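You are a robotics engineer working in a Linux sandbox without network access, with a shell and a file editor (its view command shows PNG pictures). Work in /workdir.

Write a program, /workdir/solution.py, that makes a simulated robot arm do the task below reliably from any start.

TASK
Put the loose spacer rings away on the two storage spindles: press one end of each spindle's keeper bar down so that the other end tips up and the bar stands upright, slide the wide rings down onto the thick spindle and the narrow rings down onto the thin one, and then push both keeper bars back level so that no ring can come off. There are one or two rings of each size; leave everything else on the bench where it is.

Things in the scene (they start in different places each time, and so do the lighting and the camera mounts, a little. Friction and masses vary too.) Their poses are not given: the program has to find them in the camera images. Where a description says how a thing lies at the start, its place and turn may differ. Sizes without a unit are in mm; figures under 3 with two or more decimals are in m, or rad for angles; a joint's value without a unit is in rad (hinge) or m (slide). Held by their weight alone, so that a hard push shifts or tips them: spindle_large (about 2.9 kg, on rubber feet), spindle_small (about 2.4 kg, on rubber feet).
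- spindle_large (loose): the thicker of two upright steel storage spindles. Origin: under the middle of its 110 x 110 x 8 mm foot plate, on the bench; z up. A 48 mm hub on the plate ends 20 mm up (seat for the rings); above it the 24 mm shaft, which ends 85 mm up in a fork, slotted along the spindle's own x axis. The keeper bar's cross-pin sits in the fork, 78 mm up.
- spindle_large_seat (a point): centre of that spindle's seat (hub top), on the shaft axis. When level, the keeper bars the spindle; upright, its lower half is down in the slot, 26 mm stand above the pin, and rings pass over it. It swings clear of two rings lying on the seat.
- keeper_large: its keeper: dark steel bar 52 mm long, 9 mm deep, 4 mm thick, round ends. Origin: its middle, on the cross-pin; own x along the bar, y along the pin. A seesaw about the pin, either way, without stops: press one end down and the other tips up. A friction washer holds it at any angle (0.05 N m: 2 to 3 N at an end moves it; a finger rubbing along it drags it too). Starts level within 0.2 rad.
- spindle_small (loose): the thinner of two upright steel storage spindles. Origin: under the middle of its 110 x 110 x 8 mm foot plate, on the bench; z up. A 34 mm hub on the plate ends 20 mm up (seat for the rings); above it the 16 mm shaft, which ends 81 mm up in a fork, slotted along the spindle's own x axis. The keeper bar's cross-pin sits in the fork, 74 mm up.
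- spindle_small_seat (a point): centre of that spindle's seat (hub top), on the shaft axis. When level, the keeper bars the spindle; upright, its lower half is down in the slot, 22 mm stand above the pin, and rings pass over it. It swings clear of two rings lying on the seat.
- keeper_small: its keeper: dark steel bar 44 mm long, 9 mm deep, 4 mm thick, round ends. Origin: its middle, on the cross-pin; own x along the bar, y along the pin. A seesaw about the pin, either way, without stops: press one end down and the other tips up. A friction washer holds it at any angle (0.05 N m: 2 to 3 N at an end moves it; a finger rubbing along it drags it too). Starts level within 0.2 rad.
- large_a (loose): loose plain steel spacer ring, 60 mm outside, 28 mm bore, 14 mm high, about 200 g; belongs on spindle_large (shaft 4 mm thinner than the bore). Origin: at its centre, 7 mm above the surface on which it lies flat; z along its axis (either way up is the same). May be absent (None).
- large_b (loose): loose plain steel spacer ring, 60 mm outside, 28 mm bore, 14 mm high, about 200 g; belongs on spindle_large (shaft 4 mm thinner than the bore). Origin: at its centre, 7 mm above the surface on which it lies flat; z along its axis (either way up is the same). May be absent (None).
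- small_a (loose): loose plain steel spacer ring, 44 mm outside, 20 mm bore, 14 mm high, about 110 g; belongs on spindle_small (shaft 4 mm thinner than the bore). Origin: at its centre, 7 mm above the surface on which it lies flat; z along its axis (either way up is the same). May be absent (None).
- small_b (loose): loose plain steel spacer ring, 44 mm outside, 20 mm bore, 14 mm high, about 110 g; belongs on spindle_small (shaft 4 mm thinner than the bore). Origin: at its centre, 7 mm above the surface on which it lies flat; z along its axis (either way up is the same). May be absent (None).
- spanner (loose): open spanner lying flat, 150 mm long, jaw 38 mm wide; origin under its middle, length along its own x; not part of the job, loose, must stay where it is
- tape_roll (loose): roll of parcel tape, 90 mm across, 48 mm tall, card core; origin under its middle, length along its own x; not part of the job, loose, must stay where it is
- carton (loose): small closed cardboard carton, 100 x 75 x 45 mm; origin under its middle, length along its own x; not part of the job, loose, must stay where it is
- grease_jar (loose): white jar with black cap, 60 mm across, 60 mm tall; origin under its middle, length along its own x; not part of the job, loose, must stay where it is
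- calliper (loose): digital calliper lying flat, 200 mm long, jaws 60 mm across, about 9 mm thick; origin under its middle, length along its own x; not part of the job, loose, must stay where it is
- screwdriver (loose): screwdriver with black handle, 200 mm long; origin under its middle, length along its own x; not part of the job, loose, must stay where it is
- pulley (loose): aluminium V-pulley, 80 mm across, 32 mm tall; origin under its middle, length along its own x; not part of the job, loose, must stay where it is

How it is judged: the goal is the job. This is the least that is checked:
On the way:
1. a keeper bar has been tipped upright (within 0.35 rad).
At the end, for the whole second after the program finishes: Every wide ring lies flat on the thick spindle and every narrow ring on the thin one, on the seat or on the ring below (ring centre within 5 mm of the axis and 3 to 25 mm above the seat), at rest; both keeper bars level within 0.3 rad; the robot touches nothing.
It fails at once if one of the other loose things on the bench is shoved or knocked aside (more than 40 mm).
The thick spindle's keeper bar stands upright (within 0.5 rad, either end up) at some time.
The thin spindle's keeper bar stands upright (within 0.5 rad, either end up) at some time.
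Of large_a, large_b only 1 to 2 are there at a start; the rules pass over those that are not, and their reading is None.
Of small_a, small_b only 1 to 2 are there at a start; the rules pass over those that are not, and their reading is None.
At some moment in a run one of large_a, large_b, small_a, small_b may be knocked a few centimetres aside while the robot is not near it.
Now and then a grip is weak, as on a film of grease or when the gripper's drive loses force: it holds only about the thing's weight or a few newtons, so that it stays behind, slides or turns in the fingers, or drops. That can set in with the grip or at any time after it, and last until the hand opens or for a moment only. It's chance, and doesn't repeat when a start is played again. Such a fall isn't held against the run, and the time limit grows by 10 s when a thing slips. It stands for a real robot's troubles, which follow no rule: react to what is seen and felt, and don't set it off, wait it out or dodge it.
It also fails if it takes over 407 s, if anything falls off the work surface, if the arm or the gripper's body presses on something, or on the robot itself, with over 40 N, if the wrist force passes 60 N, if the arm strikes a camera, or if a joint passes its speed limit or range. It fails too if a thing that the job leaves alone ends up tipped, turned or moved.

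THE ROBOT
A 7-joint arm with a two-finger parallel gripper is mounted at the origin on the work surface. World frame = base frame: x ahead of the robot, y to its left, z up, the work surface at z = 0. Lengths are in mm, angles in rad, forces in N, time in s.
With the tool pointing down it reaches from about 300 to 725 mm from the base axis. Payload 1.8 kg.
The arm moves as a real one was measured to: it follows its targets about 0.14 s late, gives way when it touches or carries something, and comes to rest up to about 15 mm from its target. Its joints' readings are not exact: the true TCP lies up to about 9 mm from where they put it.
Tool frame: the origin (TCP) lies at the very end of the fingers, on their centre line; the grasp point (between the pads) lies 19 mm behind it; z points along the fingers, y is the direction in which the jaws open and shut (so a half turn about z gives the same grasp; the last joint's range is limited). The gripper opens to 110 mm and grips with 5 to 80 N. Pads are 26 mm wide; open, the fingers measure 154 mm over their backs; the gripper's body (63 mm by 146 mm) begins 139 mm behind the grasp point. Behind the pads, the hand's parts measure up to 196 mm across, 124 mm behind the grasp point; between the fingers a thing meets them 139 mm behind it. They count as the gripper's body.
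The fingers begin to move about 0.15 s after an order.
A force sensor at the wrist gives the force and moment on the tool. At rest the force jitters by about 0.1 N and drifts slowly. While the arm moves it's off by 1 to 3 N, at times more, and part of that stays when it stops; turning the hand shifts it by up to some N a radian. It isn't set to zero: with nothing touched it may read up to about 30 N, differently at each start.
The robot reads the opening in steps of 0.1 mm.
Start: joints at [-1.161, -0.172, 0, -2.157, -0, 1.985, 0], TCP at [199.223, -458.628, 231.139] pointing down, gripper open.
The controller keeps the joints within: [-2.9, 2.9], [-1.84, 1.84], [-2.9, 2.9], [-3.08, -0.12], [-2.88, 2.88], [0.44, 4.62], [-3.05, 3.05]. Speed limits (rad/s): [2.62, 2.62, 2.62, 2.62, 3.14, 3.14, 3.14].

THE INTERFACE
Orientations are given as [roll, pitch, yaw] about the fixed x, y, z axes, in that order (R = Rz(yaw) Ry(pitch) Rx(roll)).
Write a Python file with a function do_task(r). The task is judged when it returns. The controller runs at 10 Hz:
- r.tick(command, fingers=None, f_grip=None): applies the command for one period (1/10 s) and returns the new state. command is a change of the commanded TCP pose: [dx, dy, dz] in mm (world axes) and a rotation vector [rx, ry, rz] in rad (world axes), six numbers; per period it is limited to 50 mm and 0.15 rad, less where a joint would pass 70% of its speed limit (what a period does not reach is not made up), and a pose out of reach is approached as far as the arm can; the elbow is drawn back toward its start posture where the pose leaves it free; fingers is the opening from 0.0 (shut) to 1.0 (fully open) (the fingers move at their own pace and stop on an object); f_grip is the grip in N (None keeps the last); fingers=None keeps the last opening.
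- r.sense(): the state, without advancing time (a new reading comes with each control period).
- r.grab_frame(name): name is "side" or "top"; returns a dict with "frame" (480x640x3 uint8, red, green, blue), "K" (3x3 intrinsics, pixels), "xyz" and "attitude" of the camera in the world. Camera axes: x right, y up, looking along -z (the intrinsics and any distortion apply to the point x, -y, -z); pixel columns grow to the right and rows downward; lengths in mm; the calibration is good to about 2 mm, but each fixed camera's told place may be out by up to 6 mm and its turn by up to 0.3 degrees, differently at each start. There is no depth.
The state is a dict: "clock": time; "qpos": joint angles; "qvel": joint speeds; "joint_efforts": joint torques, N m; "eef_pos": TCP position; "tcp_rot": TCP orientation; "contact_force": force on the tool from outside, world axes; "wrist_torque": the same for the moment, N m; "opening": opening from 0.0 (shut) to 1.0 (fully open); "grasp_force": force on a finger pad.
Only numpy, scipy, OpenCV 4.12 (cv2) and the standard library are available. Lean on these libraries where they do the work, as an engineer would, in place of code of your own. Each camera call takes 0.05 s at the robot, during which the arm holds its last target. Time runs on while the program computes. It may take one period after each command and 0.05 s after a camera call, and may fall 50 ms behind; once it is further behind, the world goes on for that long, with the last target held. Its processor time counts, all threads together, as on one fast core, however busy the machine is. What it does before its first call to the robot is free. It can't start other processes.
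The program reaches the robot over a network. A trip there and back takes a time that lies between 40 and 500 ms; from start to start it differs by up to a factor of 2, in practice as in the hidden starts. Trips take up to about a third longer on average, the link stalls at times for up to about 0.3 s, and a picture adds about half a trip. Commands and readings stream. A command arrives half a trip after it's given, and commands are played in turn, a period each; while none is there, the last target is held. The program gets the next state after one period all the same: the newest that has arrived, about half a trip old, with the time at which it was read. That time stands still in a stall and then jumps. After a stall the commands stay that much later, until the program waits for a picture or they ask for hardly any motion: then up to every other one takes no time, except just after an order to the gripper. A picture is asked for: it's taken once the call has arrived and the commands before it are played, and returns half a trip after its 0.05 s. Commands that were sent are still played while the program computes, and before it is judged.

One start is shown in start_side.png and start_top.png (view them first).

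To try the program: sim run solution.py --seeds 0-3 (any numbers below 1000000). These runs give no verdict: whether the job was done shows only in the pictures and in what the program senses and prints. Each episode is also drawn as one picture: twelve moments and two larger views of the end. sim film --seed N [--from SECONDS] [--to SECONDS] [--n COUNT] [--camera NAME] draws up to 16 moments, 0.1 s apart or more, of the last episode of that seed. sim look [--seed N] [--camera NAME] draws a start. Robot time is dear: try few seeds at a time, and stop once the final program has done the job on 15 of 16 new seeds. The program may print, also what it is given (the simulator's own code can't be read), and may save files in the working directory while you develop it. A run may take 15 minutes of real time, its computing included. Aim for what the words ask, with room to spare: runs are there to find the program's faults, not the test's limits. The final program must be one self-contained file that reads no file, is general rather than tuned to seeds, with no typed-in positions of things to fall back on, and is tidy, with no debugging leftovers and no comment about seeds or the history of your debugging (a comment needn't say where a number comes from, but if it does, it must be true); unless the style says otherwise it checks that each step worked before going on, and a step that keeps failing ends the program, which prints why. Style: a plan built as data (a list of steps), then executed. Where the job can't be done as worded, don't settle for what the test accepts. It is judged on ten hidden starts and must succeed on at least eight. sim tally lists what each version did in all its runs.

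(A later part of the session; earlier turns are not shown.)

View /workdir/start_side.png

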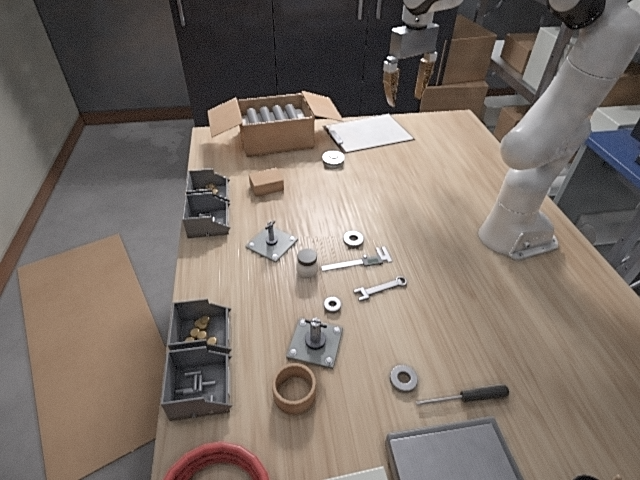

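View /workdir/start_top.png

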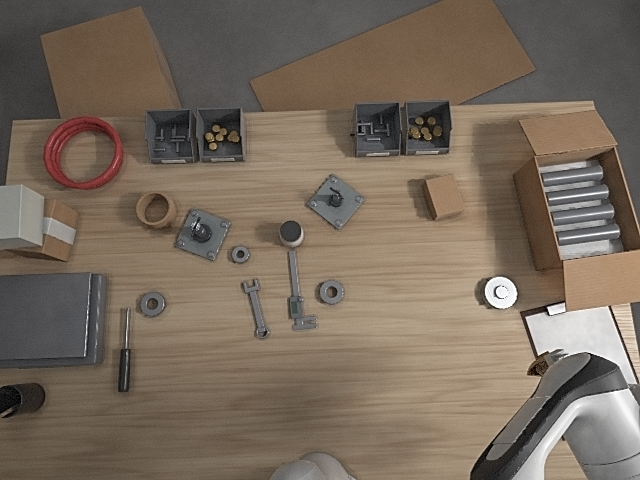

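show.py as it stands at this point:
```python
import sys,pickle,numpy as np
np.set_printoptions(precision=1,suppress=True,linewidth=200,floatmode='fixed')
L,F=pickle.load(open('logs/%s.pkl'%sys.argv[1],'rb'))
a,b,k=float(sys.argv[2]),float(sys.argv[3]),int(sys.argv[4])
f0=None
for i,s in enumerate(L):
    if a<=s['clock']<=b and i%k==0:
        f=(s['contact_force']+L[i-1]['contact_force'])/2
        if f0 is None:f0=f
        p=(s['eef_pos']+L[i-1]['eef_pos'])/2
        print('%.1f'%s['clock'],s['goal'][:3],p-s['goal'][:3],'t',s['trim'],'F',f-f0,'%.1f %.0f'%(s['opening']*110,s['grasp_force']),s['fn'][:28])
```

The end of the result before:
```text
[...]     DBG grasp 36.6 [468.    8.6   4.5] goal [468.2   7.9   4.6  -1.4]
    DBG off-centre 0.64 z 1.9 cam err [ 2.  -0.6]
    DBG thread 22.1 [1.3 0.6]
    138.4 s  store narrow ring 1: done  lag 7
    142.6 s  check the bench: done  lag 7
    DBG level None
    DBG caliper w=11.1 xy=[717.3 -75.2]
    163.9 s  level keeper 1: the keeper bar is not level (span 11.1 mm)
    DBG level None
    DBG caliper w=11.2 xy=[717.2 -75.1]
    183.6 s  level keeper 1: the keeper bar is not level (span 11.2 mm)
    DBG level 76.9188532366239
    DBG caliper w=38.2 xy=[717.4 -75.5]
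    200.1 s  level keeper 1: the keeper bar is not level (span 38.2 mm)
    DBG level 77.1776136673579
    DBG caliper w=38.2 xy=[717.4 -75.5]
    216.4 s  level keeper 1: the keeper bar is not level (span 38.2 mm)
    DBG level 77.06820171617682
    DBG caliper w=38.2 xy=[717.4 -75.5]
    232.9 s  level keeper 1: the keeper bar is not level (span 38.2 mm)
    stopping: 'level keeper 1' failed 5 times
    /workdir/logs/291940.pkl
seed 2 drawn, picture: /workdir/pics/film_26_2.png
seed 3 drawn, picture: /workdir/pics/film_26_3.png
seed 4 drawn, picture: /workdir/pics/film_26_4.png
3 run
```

```bash
cd /workdir; python3 show.py 315343 204 215.5 2 | cut -c1-125; echo; python3 show.py 315343 226 236 3| cut -c1-125; echo; python3 show.py 291940 170 179.5 3| cut -c1-125; sim film --seed 3 --from 206 --to 214.5 --n 12 --camera side
```

```text
204.1 [ 659.1 -110.7   91.4] [-22.1  -6.7   0.2] t [ 1.3 -0.3  3.3] F [0.0 0.0 0.0] 0.5 1 move<level_keeper<execute
204.3 [ 668.7 -108.2   91.4] [-29.0  -8.4   0.1] t [ 1.3 -0.3  3.3] F [-1.4 -0.5 -0.2] 0.5 1 move<level_keeper<execute
204.5 [ 676.1 -106.1   91.4] [-31.7  -9.0   0.7] t [ 1.3 -0.3  3.3] F [-2.0 -1.2 -0.5] 0.5 1 move<level_keeper<execute
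204.8 [ 680.2 -104.9   91.4] [-28.9  -8.1   0.0] t [ 1.3 -0.3  3.3] F [-3.8 -1.4  0.0] 0.5 2 move<level_keeper<execute
204.9 [ 680.7 -104.8   91.4] [-25.4  -7.0  -0.3] t [ 1.3 -0.3  3.3] F [-4.1 -1.5  0.6] 0.5 2 wait<level_keeper<execute
205.2 [ 680.7 -104.8   91.4] [-20.8  -5.7   0.0] t [ 1.3 -0.3  3.3] F [-3.4 -1.8  0.8] 0.5 2 wait<level_keeper<execute
205.3 [ 680.7 -104.8   91.4] [-15.3  -4.2   0.8] t [ 1.3 -0.3  3.3] F [-2.7 -0.7  0.5] 0.5 1 wait<level_keeper<execute
205.5 [ 680.7 -104.8   91.4] [-10.4  -3.1   1.3] t [ 1.3 -0.3  3.3] F [-1.1 -0.2  0.4] 0.5 1 wait<level_keeper<execute
205.7 [ 680.7 -104.8   96.9] [-5.0 -1.8 -3.6] t [ 1.3 -0.3  3.3] F [1.2 0.0 0.2] 0.5 0 move<level_keeper<execute
205.9 [ 680.7 -104.8  102.4] [-2.1 -1.2 -9.8] t [ 1.3 -0.3  3.3] F [ 0.6  0.0 -0.3] 0.5 0 move<level_keeper<execute
206.1 [ 680.7 -104.8  102.4] [-0.2 -1.3 -9.3] t [ 1.3 -0.3  3.3] F [ 0.1  0.2 -0.4] 0.5 0 wait<level_keeper<execute
206.3 [ 673.5 -106.7  102.4] [10.0 -0.1 -4.6] t [ 1.3 -0.3  3.3] F [ 0.3 -0.1 -0.0] 0.5 0 move<press_both_ends<level_k
206.6 [ 659.0 -110.5  102.4] [25.6  3.6 -1.6] t [ 1.3 -0.3  3.3] F [ 0.5 -0.1  0.1] 0.5 0 move<press_both_ends<level_k
206.8 [ 651.7 -112.3  102.4] [31.7  4.4 -1.5] t [ 1.3 -0.3  3.3] F [0.7 0.2 0.0] 32.8 0 move<press_both_ends<level_k
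206.9 [ 651.7 -112.3  102.4] [23.4  1.3 -2.9] t [ 1.3 -0.3  3.9] F [ 1.2 -0.1 -0.4] 35.9 0 settle<press_both_ends<level
207.1 [ 651.7 -112.3  102.4] [13.5 -1.8 -3.7] t [ 1.3 -0.3  5.3] F [ 0.9 -0.3  0.0] 36.0 0 settle<press_both_ends<level
207.3 [ 651.7 -112.3  102.4] [ 7.8 -2.2 -2.5] t [ 1.3 -0.3  6.0] F [-0.2 -0.2 -0.2] 36.0 0 settle<press_both_ends<level
207.5 [ 651.7 -112.3  102.4] [ 6.0 -2.4 -1.2] t [-0.7  0.4  5.8] F [-0.3 -0.5 -0.1] 36.0 0 settle<press_both_ends<level
207.7 [ 651.7 -112.3  102.4] [ 5.0 -2.4 -0.0] t [-2.6  1.3  5.5] F [-0.1 -0.3 -0.3] 36.0 0 settle<press_both_ends<level
207.9 [ 651.7 -112.3  102.4] [ 4.0 -2.3  0.8] t [-3.0  1.7  5.3] F [-0.2 -0.3 -0.3] 36.0 0 settle<press_both_ends<level
208.2 [ 651.7 -112.3  102.4] [ 2.0 -1.6  0.9] t [-3.0  1.9  5.1] F [ 0.1  0.2 -0.2] 36.0 0 settle<press_both_ends<level
208.3 [ 651.7 -112.3  102.4] [ 0.4 -1.0  0.9] t [-2.7  2.0  5.0] F [-0.3  0.2 -0.2] 36.0 0 settle<press_both_ends<level
208.5 [ 651.7 -112.3  102.4] [-0.6 -0.4  0.9] t [-2.7  2.1  4.8] F [ 0.4  0.1 -0.2] 36.0 0 settle<press_both_ends<level
208.7 [ 651.7 -112.3   98.8] [-1.3 -0.1  4.6] t [-2.4  2.1  4.6] F [-0.7 -0.1 -0.3] 36.0 0 lower<press_both_ends<level_
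208.9 [ 651.7 -112.3   95.2] [-1.8  0.2  8.1] t [-1.9  2.0  4.6] F [-0.2 -0.2 -0.2] 36.0 0 lower<press_both_ends<level_
209.2 [ 651.7 -112.3   91.6] [-2.2  0.4 10.5] t [-1.4  1.9  4.6] F [ 0.9 -0.3 -0.2] 36.0 0 lower<press_both_ends<level_
209.3 [ 651.7 -112.3   88.0] [-2.5  0.6 11.3] t [-0.8  1.7  4.6] F [ 0.6 -0.0 -0.5] 36.0 0 lower<press_both_ends<level_
209.5 [ 651.7 -112.3   84.4] [-2.9  0.5 12.3] t [-0.2  1.6  4.6] F [ 0.3 -0.7 -0.4] 36.0 0 lower<press_both_ends<level_
209.7 [ 651.7 -112.3   82.6] [-2.0  0.9 11.7] t [0.2 1.5 4.6] F [ 0.5 -0.2  1.4] 36.0 1 lower<press_both_ends<level_
209.9 [ 651.7 -112.3   79.0] [ 4.1  2.1 10.7] t [0.3 1.4 4.6] F [1.8 0.8 1.1] 36.0 1 lower<press_both_ends<level_
210.1 [ 651.7 -112.3   75.4] [ 4.7  2.4 13.6] t [-1.3  0.8  4.6] F [1.3 0.1 1.3] 36.0 1 lower<press_both_ends<level_
210.3 [ 651.7 -112.3   71.8] [ 4.8  2.1 16.1] t [-3.2 -0.0  4.6] F [1.5 0.6 1.4] 36.0 1 lower<press_both_ends<level_
210.5 [ 651.7 -112.3   68.2] [ 4.8  2.0 18.1] t [-3.6 -0.2  4.6] F [1.6 0.5 2.0] 36.0 1 lower<press_both_ends<level_
210.7 [ 651.7 -112.3   64.6] [ 4.8  1.7 18.9] t [-3.6 -0.2  4.6] F [2.2 0.9 2.2] 36.0 1 lower<press_both_ends<level_
210.9 [ 651.7 -112.3   61.0] [ 4.9  1.4 20.2] t [-3.6 -0.2  4.6] F [1.8 1.0 3.9] 36.0 2 lower<press_both_ends<level_
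211.1 [ 651.7 -112.3   57.4] [ 4.9  1.3 22.7] t [-3.6 -0.2  4.6] F [1.9 0.9 4.6] 36.0 3 lower<press_both_ends<level_
211.3 [ 651.7 -112.3   53.8] [ 5.0  1.3 25.1] t [-3.6 -0.2  4.6] F [2.3 1.1 5.7] 36.0 3 lower<press_both_ends<level_
211.5 [ 651.7 -112.3   50.2] [ 4.8  1.3 26.8] t [-3.6 -0.2  4.6] F [1.8 0.6 5.8] 36.0 2 lower<press_both_ends<level_
211.7 [ 651.7 -112.3   46.6] [ 3.4  1.0 26.0] t [-3.6 -0.2  4.6] F [1.6 0.2 4.8] 36.0 2 lower<press_both_ends<level_
211.9 [ 651.7 -112.3   43.0] [-0.5  0.3 21.6] t [-3.6 -0.2  4.6] F [ 1.3 -0.0  2.2] 36.0 1 lower<press_both_ends<level_
212.2 [ 651.7 -112.3   73.2] [ -1.3   0.1 -15.2] t [-3.6 -0.2  4.6] F [0.7 0.2 1.8] 36.0 1 move<level_keeper<execute
212.3 [ 651.7 -112.3   86.7] [ -1.2   0.1 -32.4] t [-3.6 -0.2  4.6] F [0.7 0.1 3.0] 36.0 2 move<level_keeper<execute
212.5 [ 651.7 -112.3   93.4] [ -0.8   0.2 -39.0] t [-3.6 -0.2  4.6] F [ 0.3 -0.0  0.5] 36.0 1 move<level_keeper<execute
212.7 [ 651.7 -112.3   93.4] [ -0.6  -0.3 -29.9] t [-3.6 -0.2  4.6] F [ 0.2 -0.1 -2.3] 36.0 1 wait<level_keeper<execute
212.9 [ 651.7 -112.3   93.4] [  1.2  -0.8 -15.7] t [-3.6 -0.2  4.6] F [ 1.0 -0.1 -0.2] 36.0 0 wait<level_keeper<execute
213.1 [ 651.7 -112.3   93.4] [ 1.8 -1.3 -3.1] t [-3.6 -0.2  4.6] F [0.4 0.1 0.6] 36.0 0 release<level_keeper<execute
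213.3 [ 651.7 -112.3   93.4] [ 1.5 -1.4  0.0] t [-3.6 -0.2  4.6] F [0.2 0.0 0.4] 36.0 0 release<level_keeper<execute
213.5 [ 651.7 -112.3   93.4] [ 1.0 -1.2  0.0] t [-3.6 -0.2  4.6] F [ 1.2  0.1 -0.1] 36.0 0 release<level_keeper<execute
213.7 [ 651.7 -112.3   93.4] [ 0.7 -1.0  0.1] t [-3.6 -0.2  4.6] F [ 1.0 -0.1  0.0] 50.1 0 release<level_keeper<execute
213.9 [ 651.7 -112.3   91.2] [-0.0 -1.1  2.3] t [-3.6 -0.2  4.6] F [ 1.1 -0.3 -0.0] 71.8 0 move<caliper<level_keeper
214.1 [ 651.7 -112.3   78.4] [-0.4 -1.1 15.2] t [-3.6 -0.2  4.6] F [0.8 0.2 0.2] 71.9 0 move<caliper<level_keeper
214.3 [ 651.7 -112.3   70.4] [-0.6 -1.1 23.3] t [-3.6 -0.2  4.6] F [ 0.6 -0.2  0.1] 72.1 0 move<caliper<level_keeper
214.5 [ 651.7 -112.3   70.4] [-1.6 -0.9 22.0] t [-3.4  0.1  4.6] F [ 1.4 -0.0  0.6] 72.1 0 settle<caliper<level_keeper
214.8 [ 651.7 -112.3   70.4] [-3.8 -0.6 15.2] t [-2.3  0.4  4.6] F [ 0.3 -0.5  1.1] 72.1 0 settle<caliper<level_keeper
214.9 [ 651.7 -112.3   70.4] [-5.0 -0.3  5.6] t [-0.8  0.3  4.6] F [-0.2  0.0  0.2] 72.1 0 settle<caliper<level_keeper
215.1 [ 651.7 -112.3   70.4] [-5.1 -0.2  1.4] t [0.4 0.3 3.9] F [-0.1 -0.0  0.5] 72.1 0 settle<caliper<level_keeper
215.3 [ 651.7 -112.3   70.4] [-3.7 -0.0  1.2] t [1.1 0.3 3.6] F [0.1 0.2 0.1] 72.1 0 settle<caliper<level_keeper

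226.0 [ 681.3 -104.6   91.4] [-29.9  -8.6   1.5] t [ 0.7 -0.6  3.2] F [0.0 0.0 0.0] 0.5 2 move<level_keeper<execute
226.3 [ 681.3 -104.6   91.4] [-23.5  -6.6   0.5] t [ 0.7 -0.6  3.2] F [-1.2 -0.3  0.7] 0.5 2 wait<level_keeper<execute
226.5 [ 681.3 -104.6   91.4] [-16.9  -4.9   0.6] t [ 0.7 -0.6  3.2] F [2.0 0.4 0.7] 0.5 1 wait<level_keeper<execute
226.9 [ 681.3 -104.6   96.9] [-8.1 -3.0 -3.8] t [ 0.7 -0.6  3.2] F [3.8 1.3 0.7] 0.5 0 move<level_keeper<execute
227.2 [ 681.3 -104.6  102.4] [-3.0 -1.7 -9.9] t [ 0.7 -0.6  3.2] F [3.4 1.1 0.2] 0.5 0 wait<level_keeper<execute
227.6 [ 674.0 -106.6  102.4] [ 7.9  0.6 -8.2] t [ 0.7 -0.6  3.2] F [ 4.2  1.1 -0.2] 0.5 0 move<press_both_ends<level_k
227.8 [ 654.2 -111.7  102.4] [30.5  5.5 -2.1] t [ 0.7 -0.6  3.2] F [4.3 1.0 0.2] 0.5 0 move<press_both_ends<level_k
228.2 [ 652.2 -112.1  102.4] [29.9  5.0 -1.9] t [ 0.7 -0.6  3.6] F [ 4.3  1.8 -0.4] 34.9 0 settle<press_both_ends<level
228.4 [ 652.2 -112.1  102.4] [15.6  1.0 -3.9] t [ 0.7 -0.6  5.1] F [ 3.6  1.0 -0.2] 36.0 0 settle<press_both_ends<level
228.7 [ 652.2 -112.1  102.4] [ 7.3 -0.4 -2.5] t [-1.9 -0.5  6.2] F [ 5.2  1.4 -0.0] 36.0 0 settle<press_both_ends<level
228.9 [ 652.2 -112.1  102.4] [ 5.6 -0.7 -1.5] t [-4.2 -0.1  6.2] F [ 4.9  1.6 -0.6] 36.0 0 settle<press_both_ends<level
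229.3 [ 652.2 -112.1  102.4] [ 3.3 -0.9  0.8] t [-4.4  0.1  6.0] F [ 4.5  1.4 -0.3] 36.0 0 settle<press_both_ends<level
229.6 [ 652.2 -112.1  102.4] [ 0.2 -0.9  1.4] t [-4.6  0.4  5.4] F [4.5 1.5 0.3] 36.0 0 settle<press_both_ends<level
229.9 [ 652.2 -112.1  102.4] [-1.4 -0.4  1.7] t [-4.0  0.5  4.9] F [4.9 1.4 0.4] 36.0 0 settle<press_both_ends<level
230.2 [ 652.2 -112.1  102.4] [-2.7  0.1  1.6] t [-3.0  0.5  4.3] F [ 4.5  0.9 -0.1] 36.0 0 settle<press_both_ends<level
230.5 [ 652.2 -112.1  102.4] [-3.4  0.3  1.3] t [-1.9  0.3  3.9] F [3.9 1.1 0.1] 36.0 0 settle<press_both_ends<level
230.8 [ 652.2 -112.1  102.4] [-3.2  0.6  0.9] t [-0.7  0.2  3.6] F [ 4.4  1.5 -0.1] 36.0 0 settle<press_both_ends<level
231.1 [ 652.2 -112.1  102.4] [-2.9  0.5  0.7] t [ 0.2 -0.0  3.4] F [3.8 1.3 0.3] 36.0 0 settle<press_both_ends<level
231.4 [ 652.2 -112.1  102.4] [-1.6  0.5  0.3] t [ 0.6 -0.2  3.4] F [ 4.0  1.5 -0.1] 36.0 0 settle<press_both_ends<level
231.7 [ 652.2 -112.1  102.4] [-0.4  0.3 -0.0] t [ 0.7 -0.3  3.4] F [ 4.3  1.0 -0.1] 36.0 0 settle<press_both_ends<level
232.0 [ 652.2 -112.1   97.0] [0.5 0.1 5.1] t [ 0.5 -0.3  3.4] F [4.0 1.1 0.2] 36.0 0 lower<press_both_ends<level_
232.3 [ 652.2 -112.1   91.6] [ 1.0 -0.1 10.3] t [ 0.1 -0.2  3.4] F [ 3.4  1.5 -0.1] 36.0 0 lower<press_both_ends<level_
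232.6 [ 652.2 -112.1   86.2] [-0.0 -0.1 13.1] t [-0.0 -0.2  3.4] F [4.2 1.1 0.3] 36.0 0 lower<press_both_ends<level_
232.9 [ 652.2 -112.1   80.8] [-0.4  0.0 12.9] t [ 0.4 -0.2  3.4] F [3.5 1.1 1.3] 36.0 1 lower<press_both_ends<level_
233.2 [ 652.2 -112.1   75.4] [ 0.1 -0.1 15.7] t [ 0.4 -0.2  3.4] F [3.7 1.2 2.2] 36.0 1 lower<press_both_ends<level_
233.5 [ 652.2 -112.1   70.0] [ 0.0 -0.1 17.5] t [ 0.4 -0.2  3.4] F [3.7 0.9 3.0] 36.0 3 lower<press_both_ends<level_
233.8 [ 652.2 -112.1   64.6] [ 1.0  0.0 20.0] t [ 0.4 -0.2  3.4] F [3.8 1.5 4.3] 36.0 4 lower<press_both_ends<level_
234.1 [ 652.2 -112.1   59.2] [ 4.4  0.6 23.3] t [ 0.4 -0.2  3.4] F [3.9 1.6 6.4] 36.0 3 lower<press_both_ends<level_
234.4 [ 652.2 -112.1   53.8] [ 4.5  0.5 27.4] t [ 0.4 -0.2  3.4] F [3.7 2.0 8.5] 36.0 4 lower<press_both_ends<level_
234.8 [ 652.2 -112.1   48.4] [ 3.5  0.2 30.6] t [ 0.4 -0.2  3.4] F [ 2.2  2.3 10.9] 36.3 16 lower<press_both_ends<level_
235.0 [ 652.2 -112.1   43.0] [ 2.1 -0.2 34.7] t [ 0.4 -0.2  3.4] F [ 1.2  2.2 13.6] 36.3 16 lower<press_both_ends<level_
235.3 [ 652.2 -112.1   87.6] [  2.2  -0.2 -10.4] t [ 0.4 -0.2  3.4] F [ 0.7  1.8 16.1] 36.3 16 move<level_keeper<execute
235.6 [ 652.2 -112.1   93.4] [  2.1  -0.3 -15.4] t [ 0.4 -0.2  3.4] F [2.2 1.5 8.6] 36.3 16 wait<level_keeper<execute
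235.9 [ 652.2 -112.1   93.4] [  2.1  -0.0 -12.6] t [ 0.4 -0.2  3.4] F [ 4.6  1.4 -3.6] 36.3 14 wait<level_keeper<execute

170.3 [703.7 -53.0  98.8] [ 12.6 -11.5  -9.1] t [1.1 0.0 3.6] F [0.0 0.0 0.0] 0.5 2 move<level_keeper<execute
170.6 [704.7 -54.5  98.8] [10.7 -9.3 -8.4] t [1.1 0.0 3.6] F [-0.2  1.0  0.3] 0.5 1 move<press_both_ends<level_k
170.8 [713.9 -69.6  98.8] [-1.3 10.0 -4.5] t [1.1 0.0 3.6] F [-1.9  3.1 -0.5] 0.5 0 move<press_both_ends<level_k
171.2 [717.3 -75.2  98.8] [-6.5 18.3 -2.1] t [1.1 0.0 3.6] F [-2.0  3.6 -0.6] 5.2 0 settle<press_both_ends<level
171.5 [717.3 -75.2  98.8] [-5.3 10.7 -0.3] t [1.1 0.0 4.6] F [-1.3  4.0 -1.2] 27.9 0 settle<press_both_ends<level
171.8 [717.3 -75.2  98.8] [-1.8 -0.1  1.1] t [1.1 0.0 3.6] F [-1.0  3.4 -0.6] 27.9 0 settle<press_both_ends<level
172.1 [717.3 -75.2  98.8] [ 0.4 -1.2  0.9] t [1.4 0.6 3.2] F [-1.5  3.3 -0.6] 27.9 0 settle<press_both_ends<level
172.4 [717.3 -75.2  98.8] [ 1.5 -1.3  0.2] t [0.6 1.0 3.5] F [-2.1  3.5 -0.7] 27.9 0 settle<press_both_ends<level
172.7 [717.3 -75.2  98.8] [ 2.2 -1.1 -0.6] t [-0.1  1.3  3.7] F [-1.9  3.6 -0.7] 27.9 0 settle<press_both_ends<level
173.0 [717.3 -75.2  98.8] [ 2.7 -0.7 -1.0] t [-0.9  1.4  3.9] F [-2.0  3.4 -0.6] 27.9 0 settle<press_both_ends<level
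173.2 [717.3 -75.2  98.8] [ 2.8 -0.4 -1.0] t [-1.7  1.6  4.3] F [-2.5  3.5 -0.7] 27.9 0 settle<press_both_ends<level
173.6 [717.3 -75.2  98.8] [ 2.5 -0.3 -0.8] t [-2.5  1.6  4.5] F [-1.4  3.6 -0.6] 27.9 0 settle<press_both_ends<level
173.9 [717.3 -75.2  98.8] [ 2.0 -0.1 -0.5] t [-2.9  1.7  4.6] F [-1.8  3.4 -0.7] 27.9 0 settle<press_both_ends<level
174.2 [717.3 -75.2  98.8] [ 1.3  0.1 -0.3] t [-3.3  1.6  4.7] F [-2.1  3.9 -0.8] 27.9 0 settle<press_both_ends<level
174.5 [717.3 -75.2  97.0] [0.5 0.2 1.8] t [-3.4  1.5  4.6] F [-1.7  3.4 -0.8] 27.9 0 lower<press_both_ends<level_
174.8 [717.3 -75.2  91.6] [-0.3  0.2  7.4] t [-3.2  1.5  4.6] F [-1.5  3.8 -0.8] 27.9 0 lower<press_both_ends<level_
175.1 [717.3 -75.2  86.2] [-1.0  0.3 12.6] t [-2.9  1.4  4.6] F [-2.3  3.7 -0.6] 27.9 0 lower<press_both_ends<level_
175.4 [717.3 -75.2  80.8] [-3.1  0.5 14.3] t [-2.0  1.3  4.6] F [-2.0  3.7 -0.3] 27.9 0 lower<press_both_ends<level_
175.7 [717.3 -75.2  75.4] [-3.4  0.7 15.1] t [-0.6  1.0  4.6] F [-2.1  3.6  1.4] 28.1 1 lower<press_both_ends<level_
176.0 [717.3 -75.2  70.0] [-3.8  2.2 17.7] t [-0.3  1.0  4.6] F [-2.4  4.3  0.6] 28.1 1 lower<press_both_ends<level_
176.3 [717.3 -75.2  64.6] [-4.1  2.6 16.7] t [ 1.1 -0.2  4.6] F [-2.2  4.7  0.5] 28.1 1 lower<press_both_ends<level_
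176.6 [717.3 -75.2  59.2] [-3.5  2.8 17.9] t [ 2.1 -0.9  4.6] F [-2.9  4.7  2.7] 28.1 1 lower<press_both_ends<level_
176.9 [717.3 -75.2  53.8] [-3.0  2.9 21.7] t [ 2.1 -0.9  4.6] F [-3.8  4.8  4.4] 28.1 2 lower<press_both_ends<level_
177.2 [717.3 -75.2  48.4] [-2.5  2.9 25.6] t [ 2.1 -0.9  4.6] F [-4.5  5.3  6.4] 28.1 3 lower<press_both_ends<level_
177.5 [717.3 -75.2  43.0] [-1.8  2.7 28.5] t [ 2.1 -0.9  4.6] F [-3.9  4.1  5.4] 27.9 2 lower<press_both_ends<level_
177.8 [717.3 -75.2  38.8] [ 0.9  0.2 23.6] t [ 2.1 -0.9  4.6] F [-2.2  3.4  3.6] 28.1 2 lower<press_both_ends<level_
178.1 [717.3 -75.2  76.3] [  1.2   0.1 -20.9] t [ 2.1 -0.9  4.6] F [-1.8  4.4  3.0] 28.1 1 move<level_keeper<execute
178.4 [717.3 -75.2  89.8] [  1.4  -0.3 -42.1] t [ 2.1 -0.9  4.6] F [-2.0  3.6 -0.3] 28.1 1 move<level_keeper<execute
178.7 [717.3 -75.2  89.8] [  2.0   0.3 -26.7] t [ 2.1 -0.9  4.6] F [-2.5  3.4 -2.8] 28.1 1 wait<level_keeper<execute
179.0 [717.3 -75.2  89.8] [ 3.1  0.9 -8.3] t [ 2.1 -0.9  4.6] F [-2.6  5.1 -1.3] 28.1 1 wait<level_keeper<execute
179.3 [717.3 -75.2  89.8] [ 3.1  1.1 -3.4] t [ 2.1 -0.9  4.6] F [-2.6  4.9 -1.9] 28.1 1 release<level_keeper<execute
picture: /workdir/pics/part_3_3.png
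```

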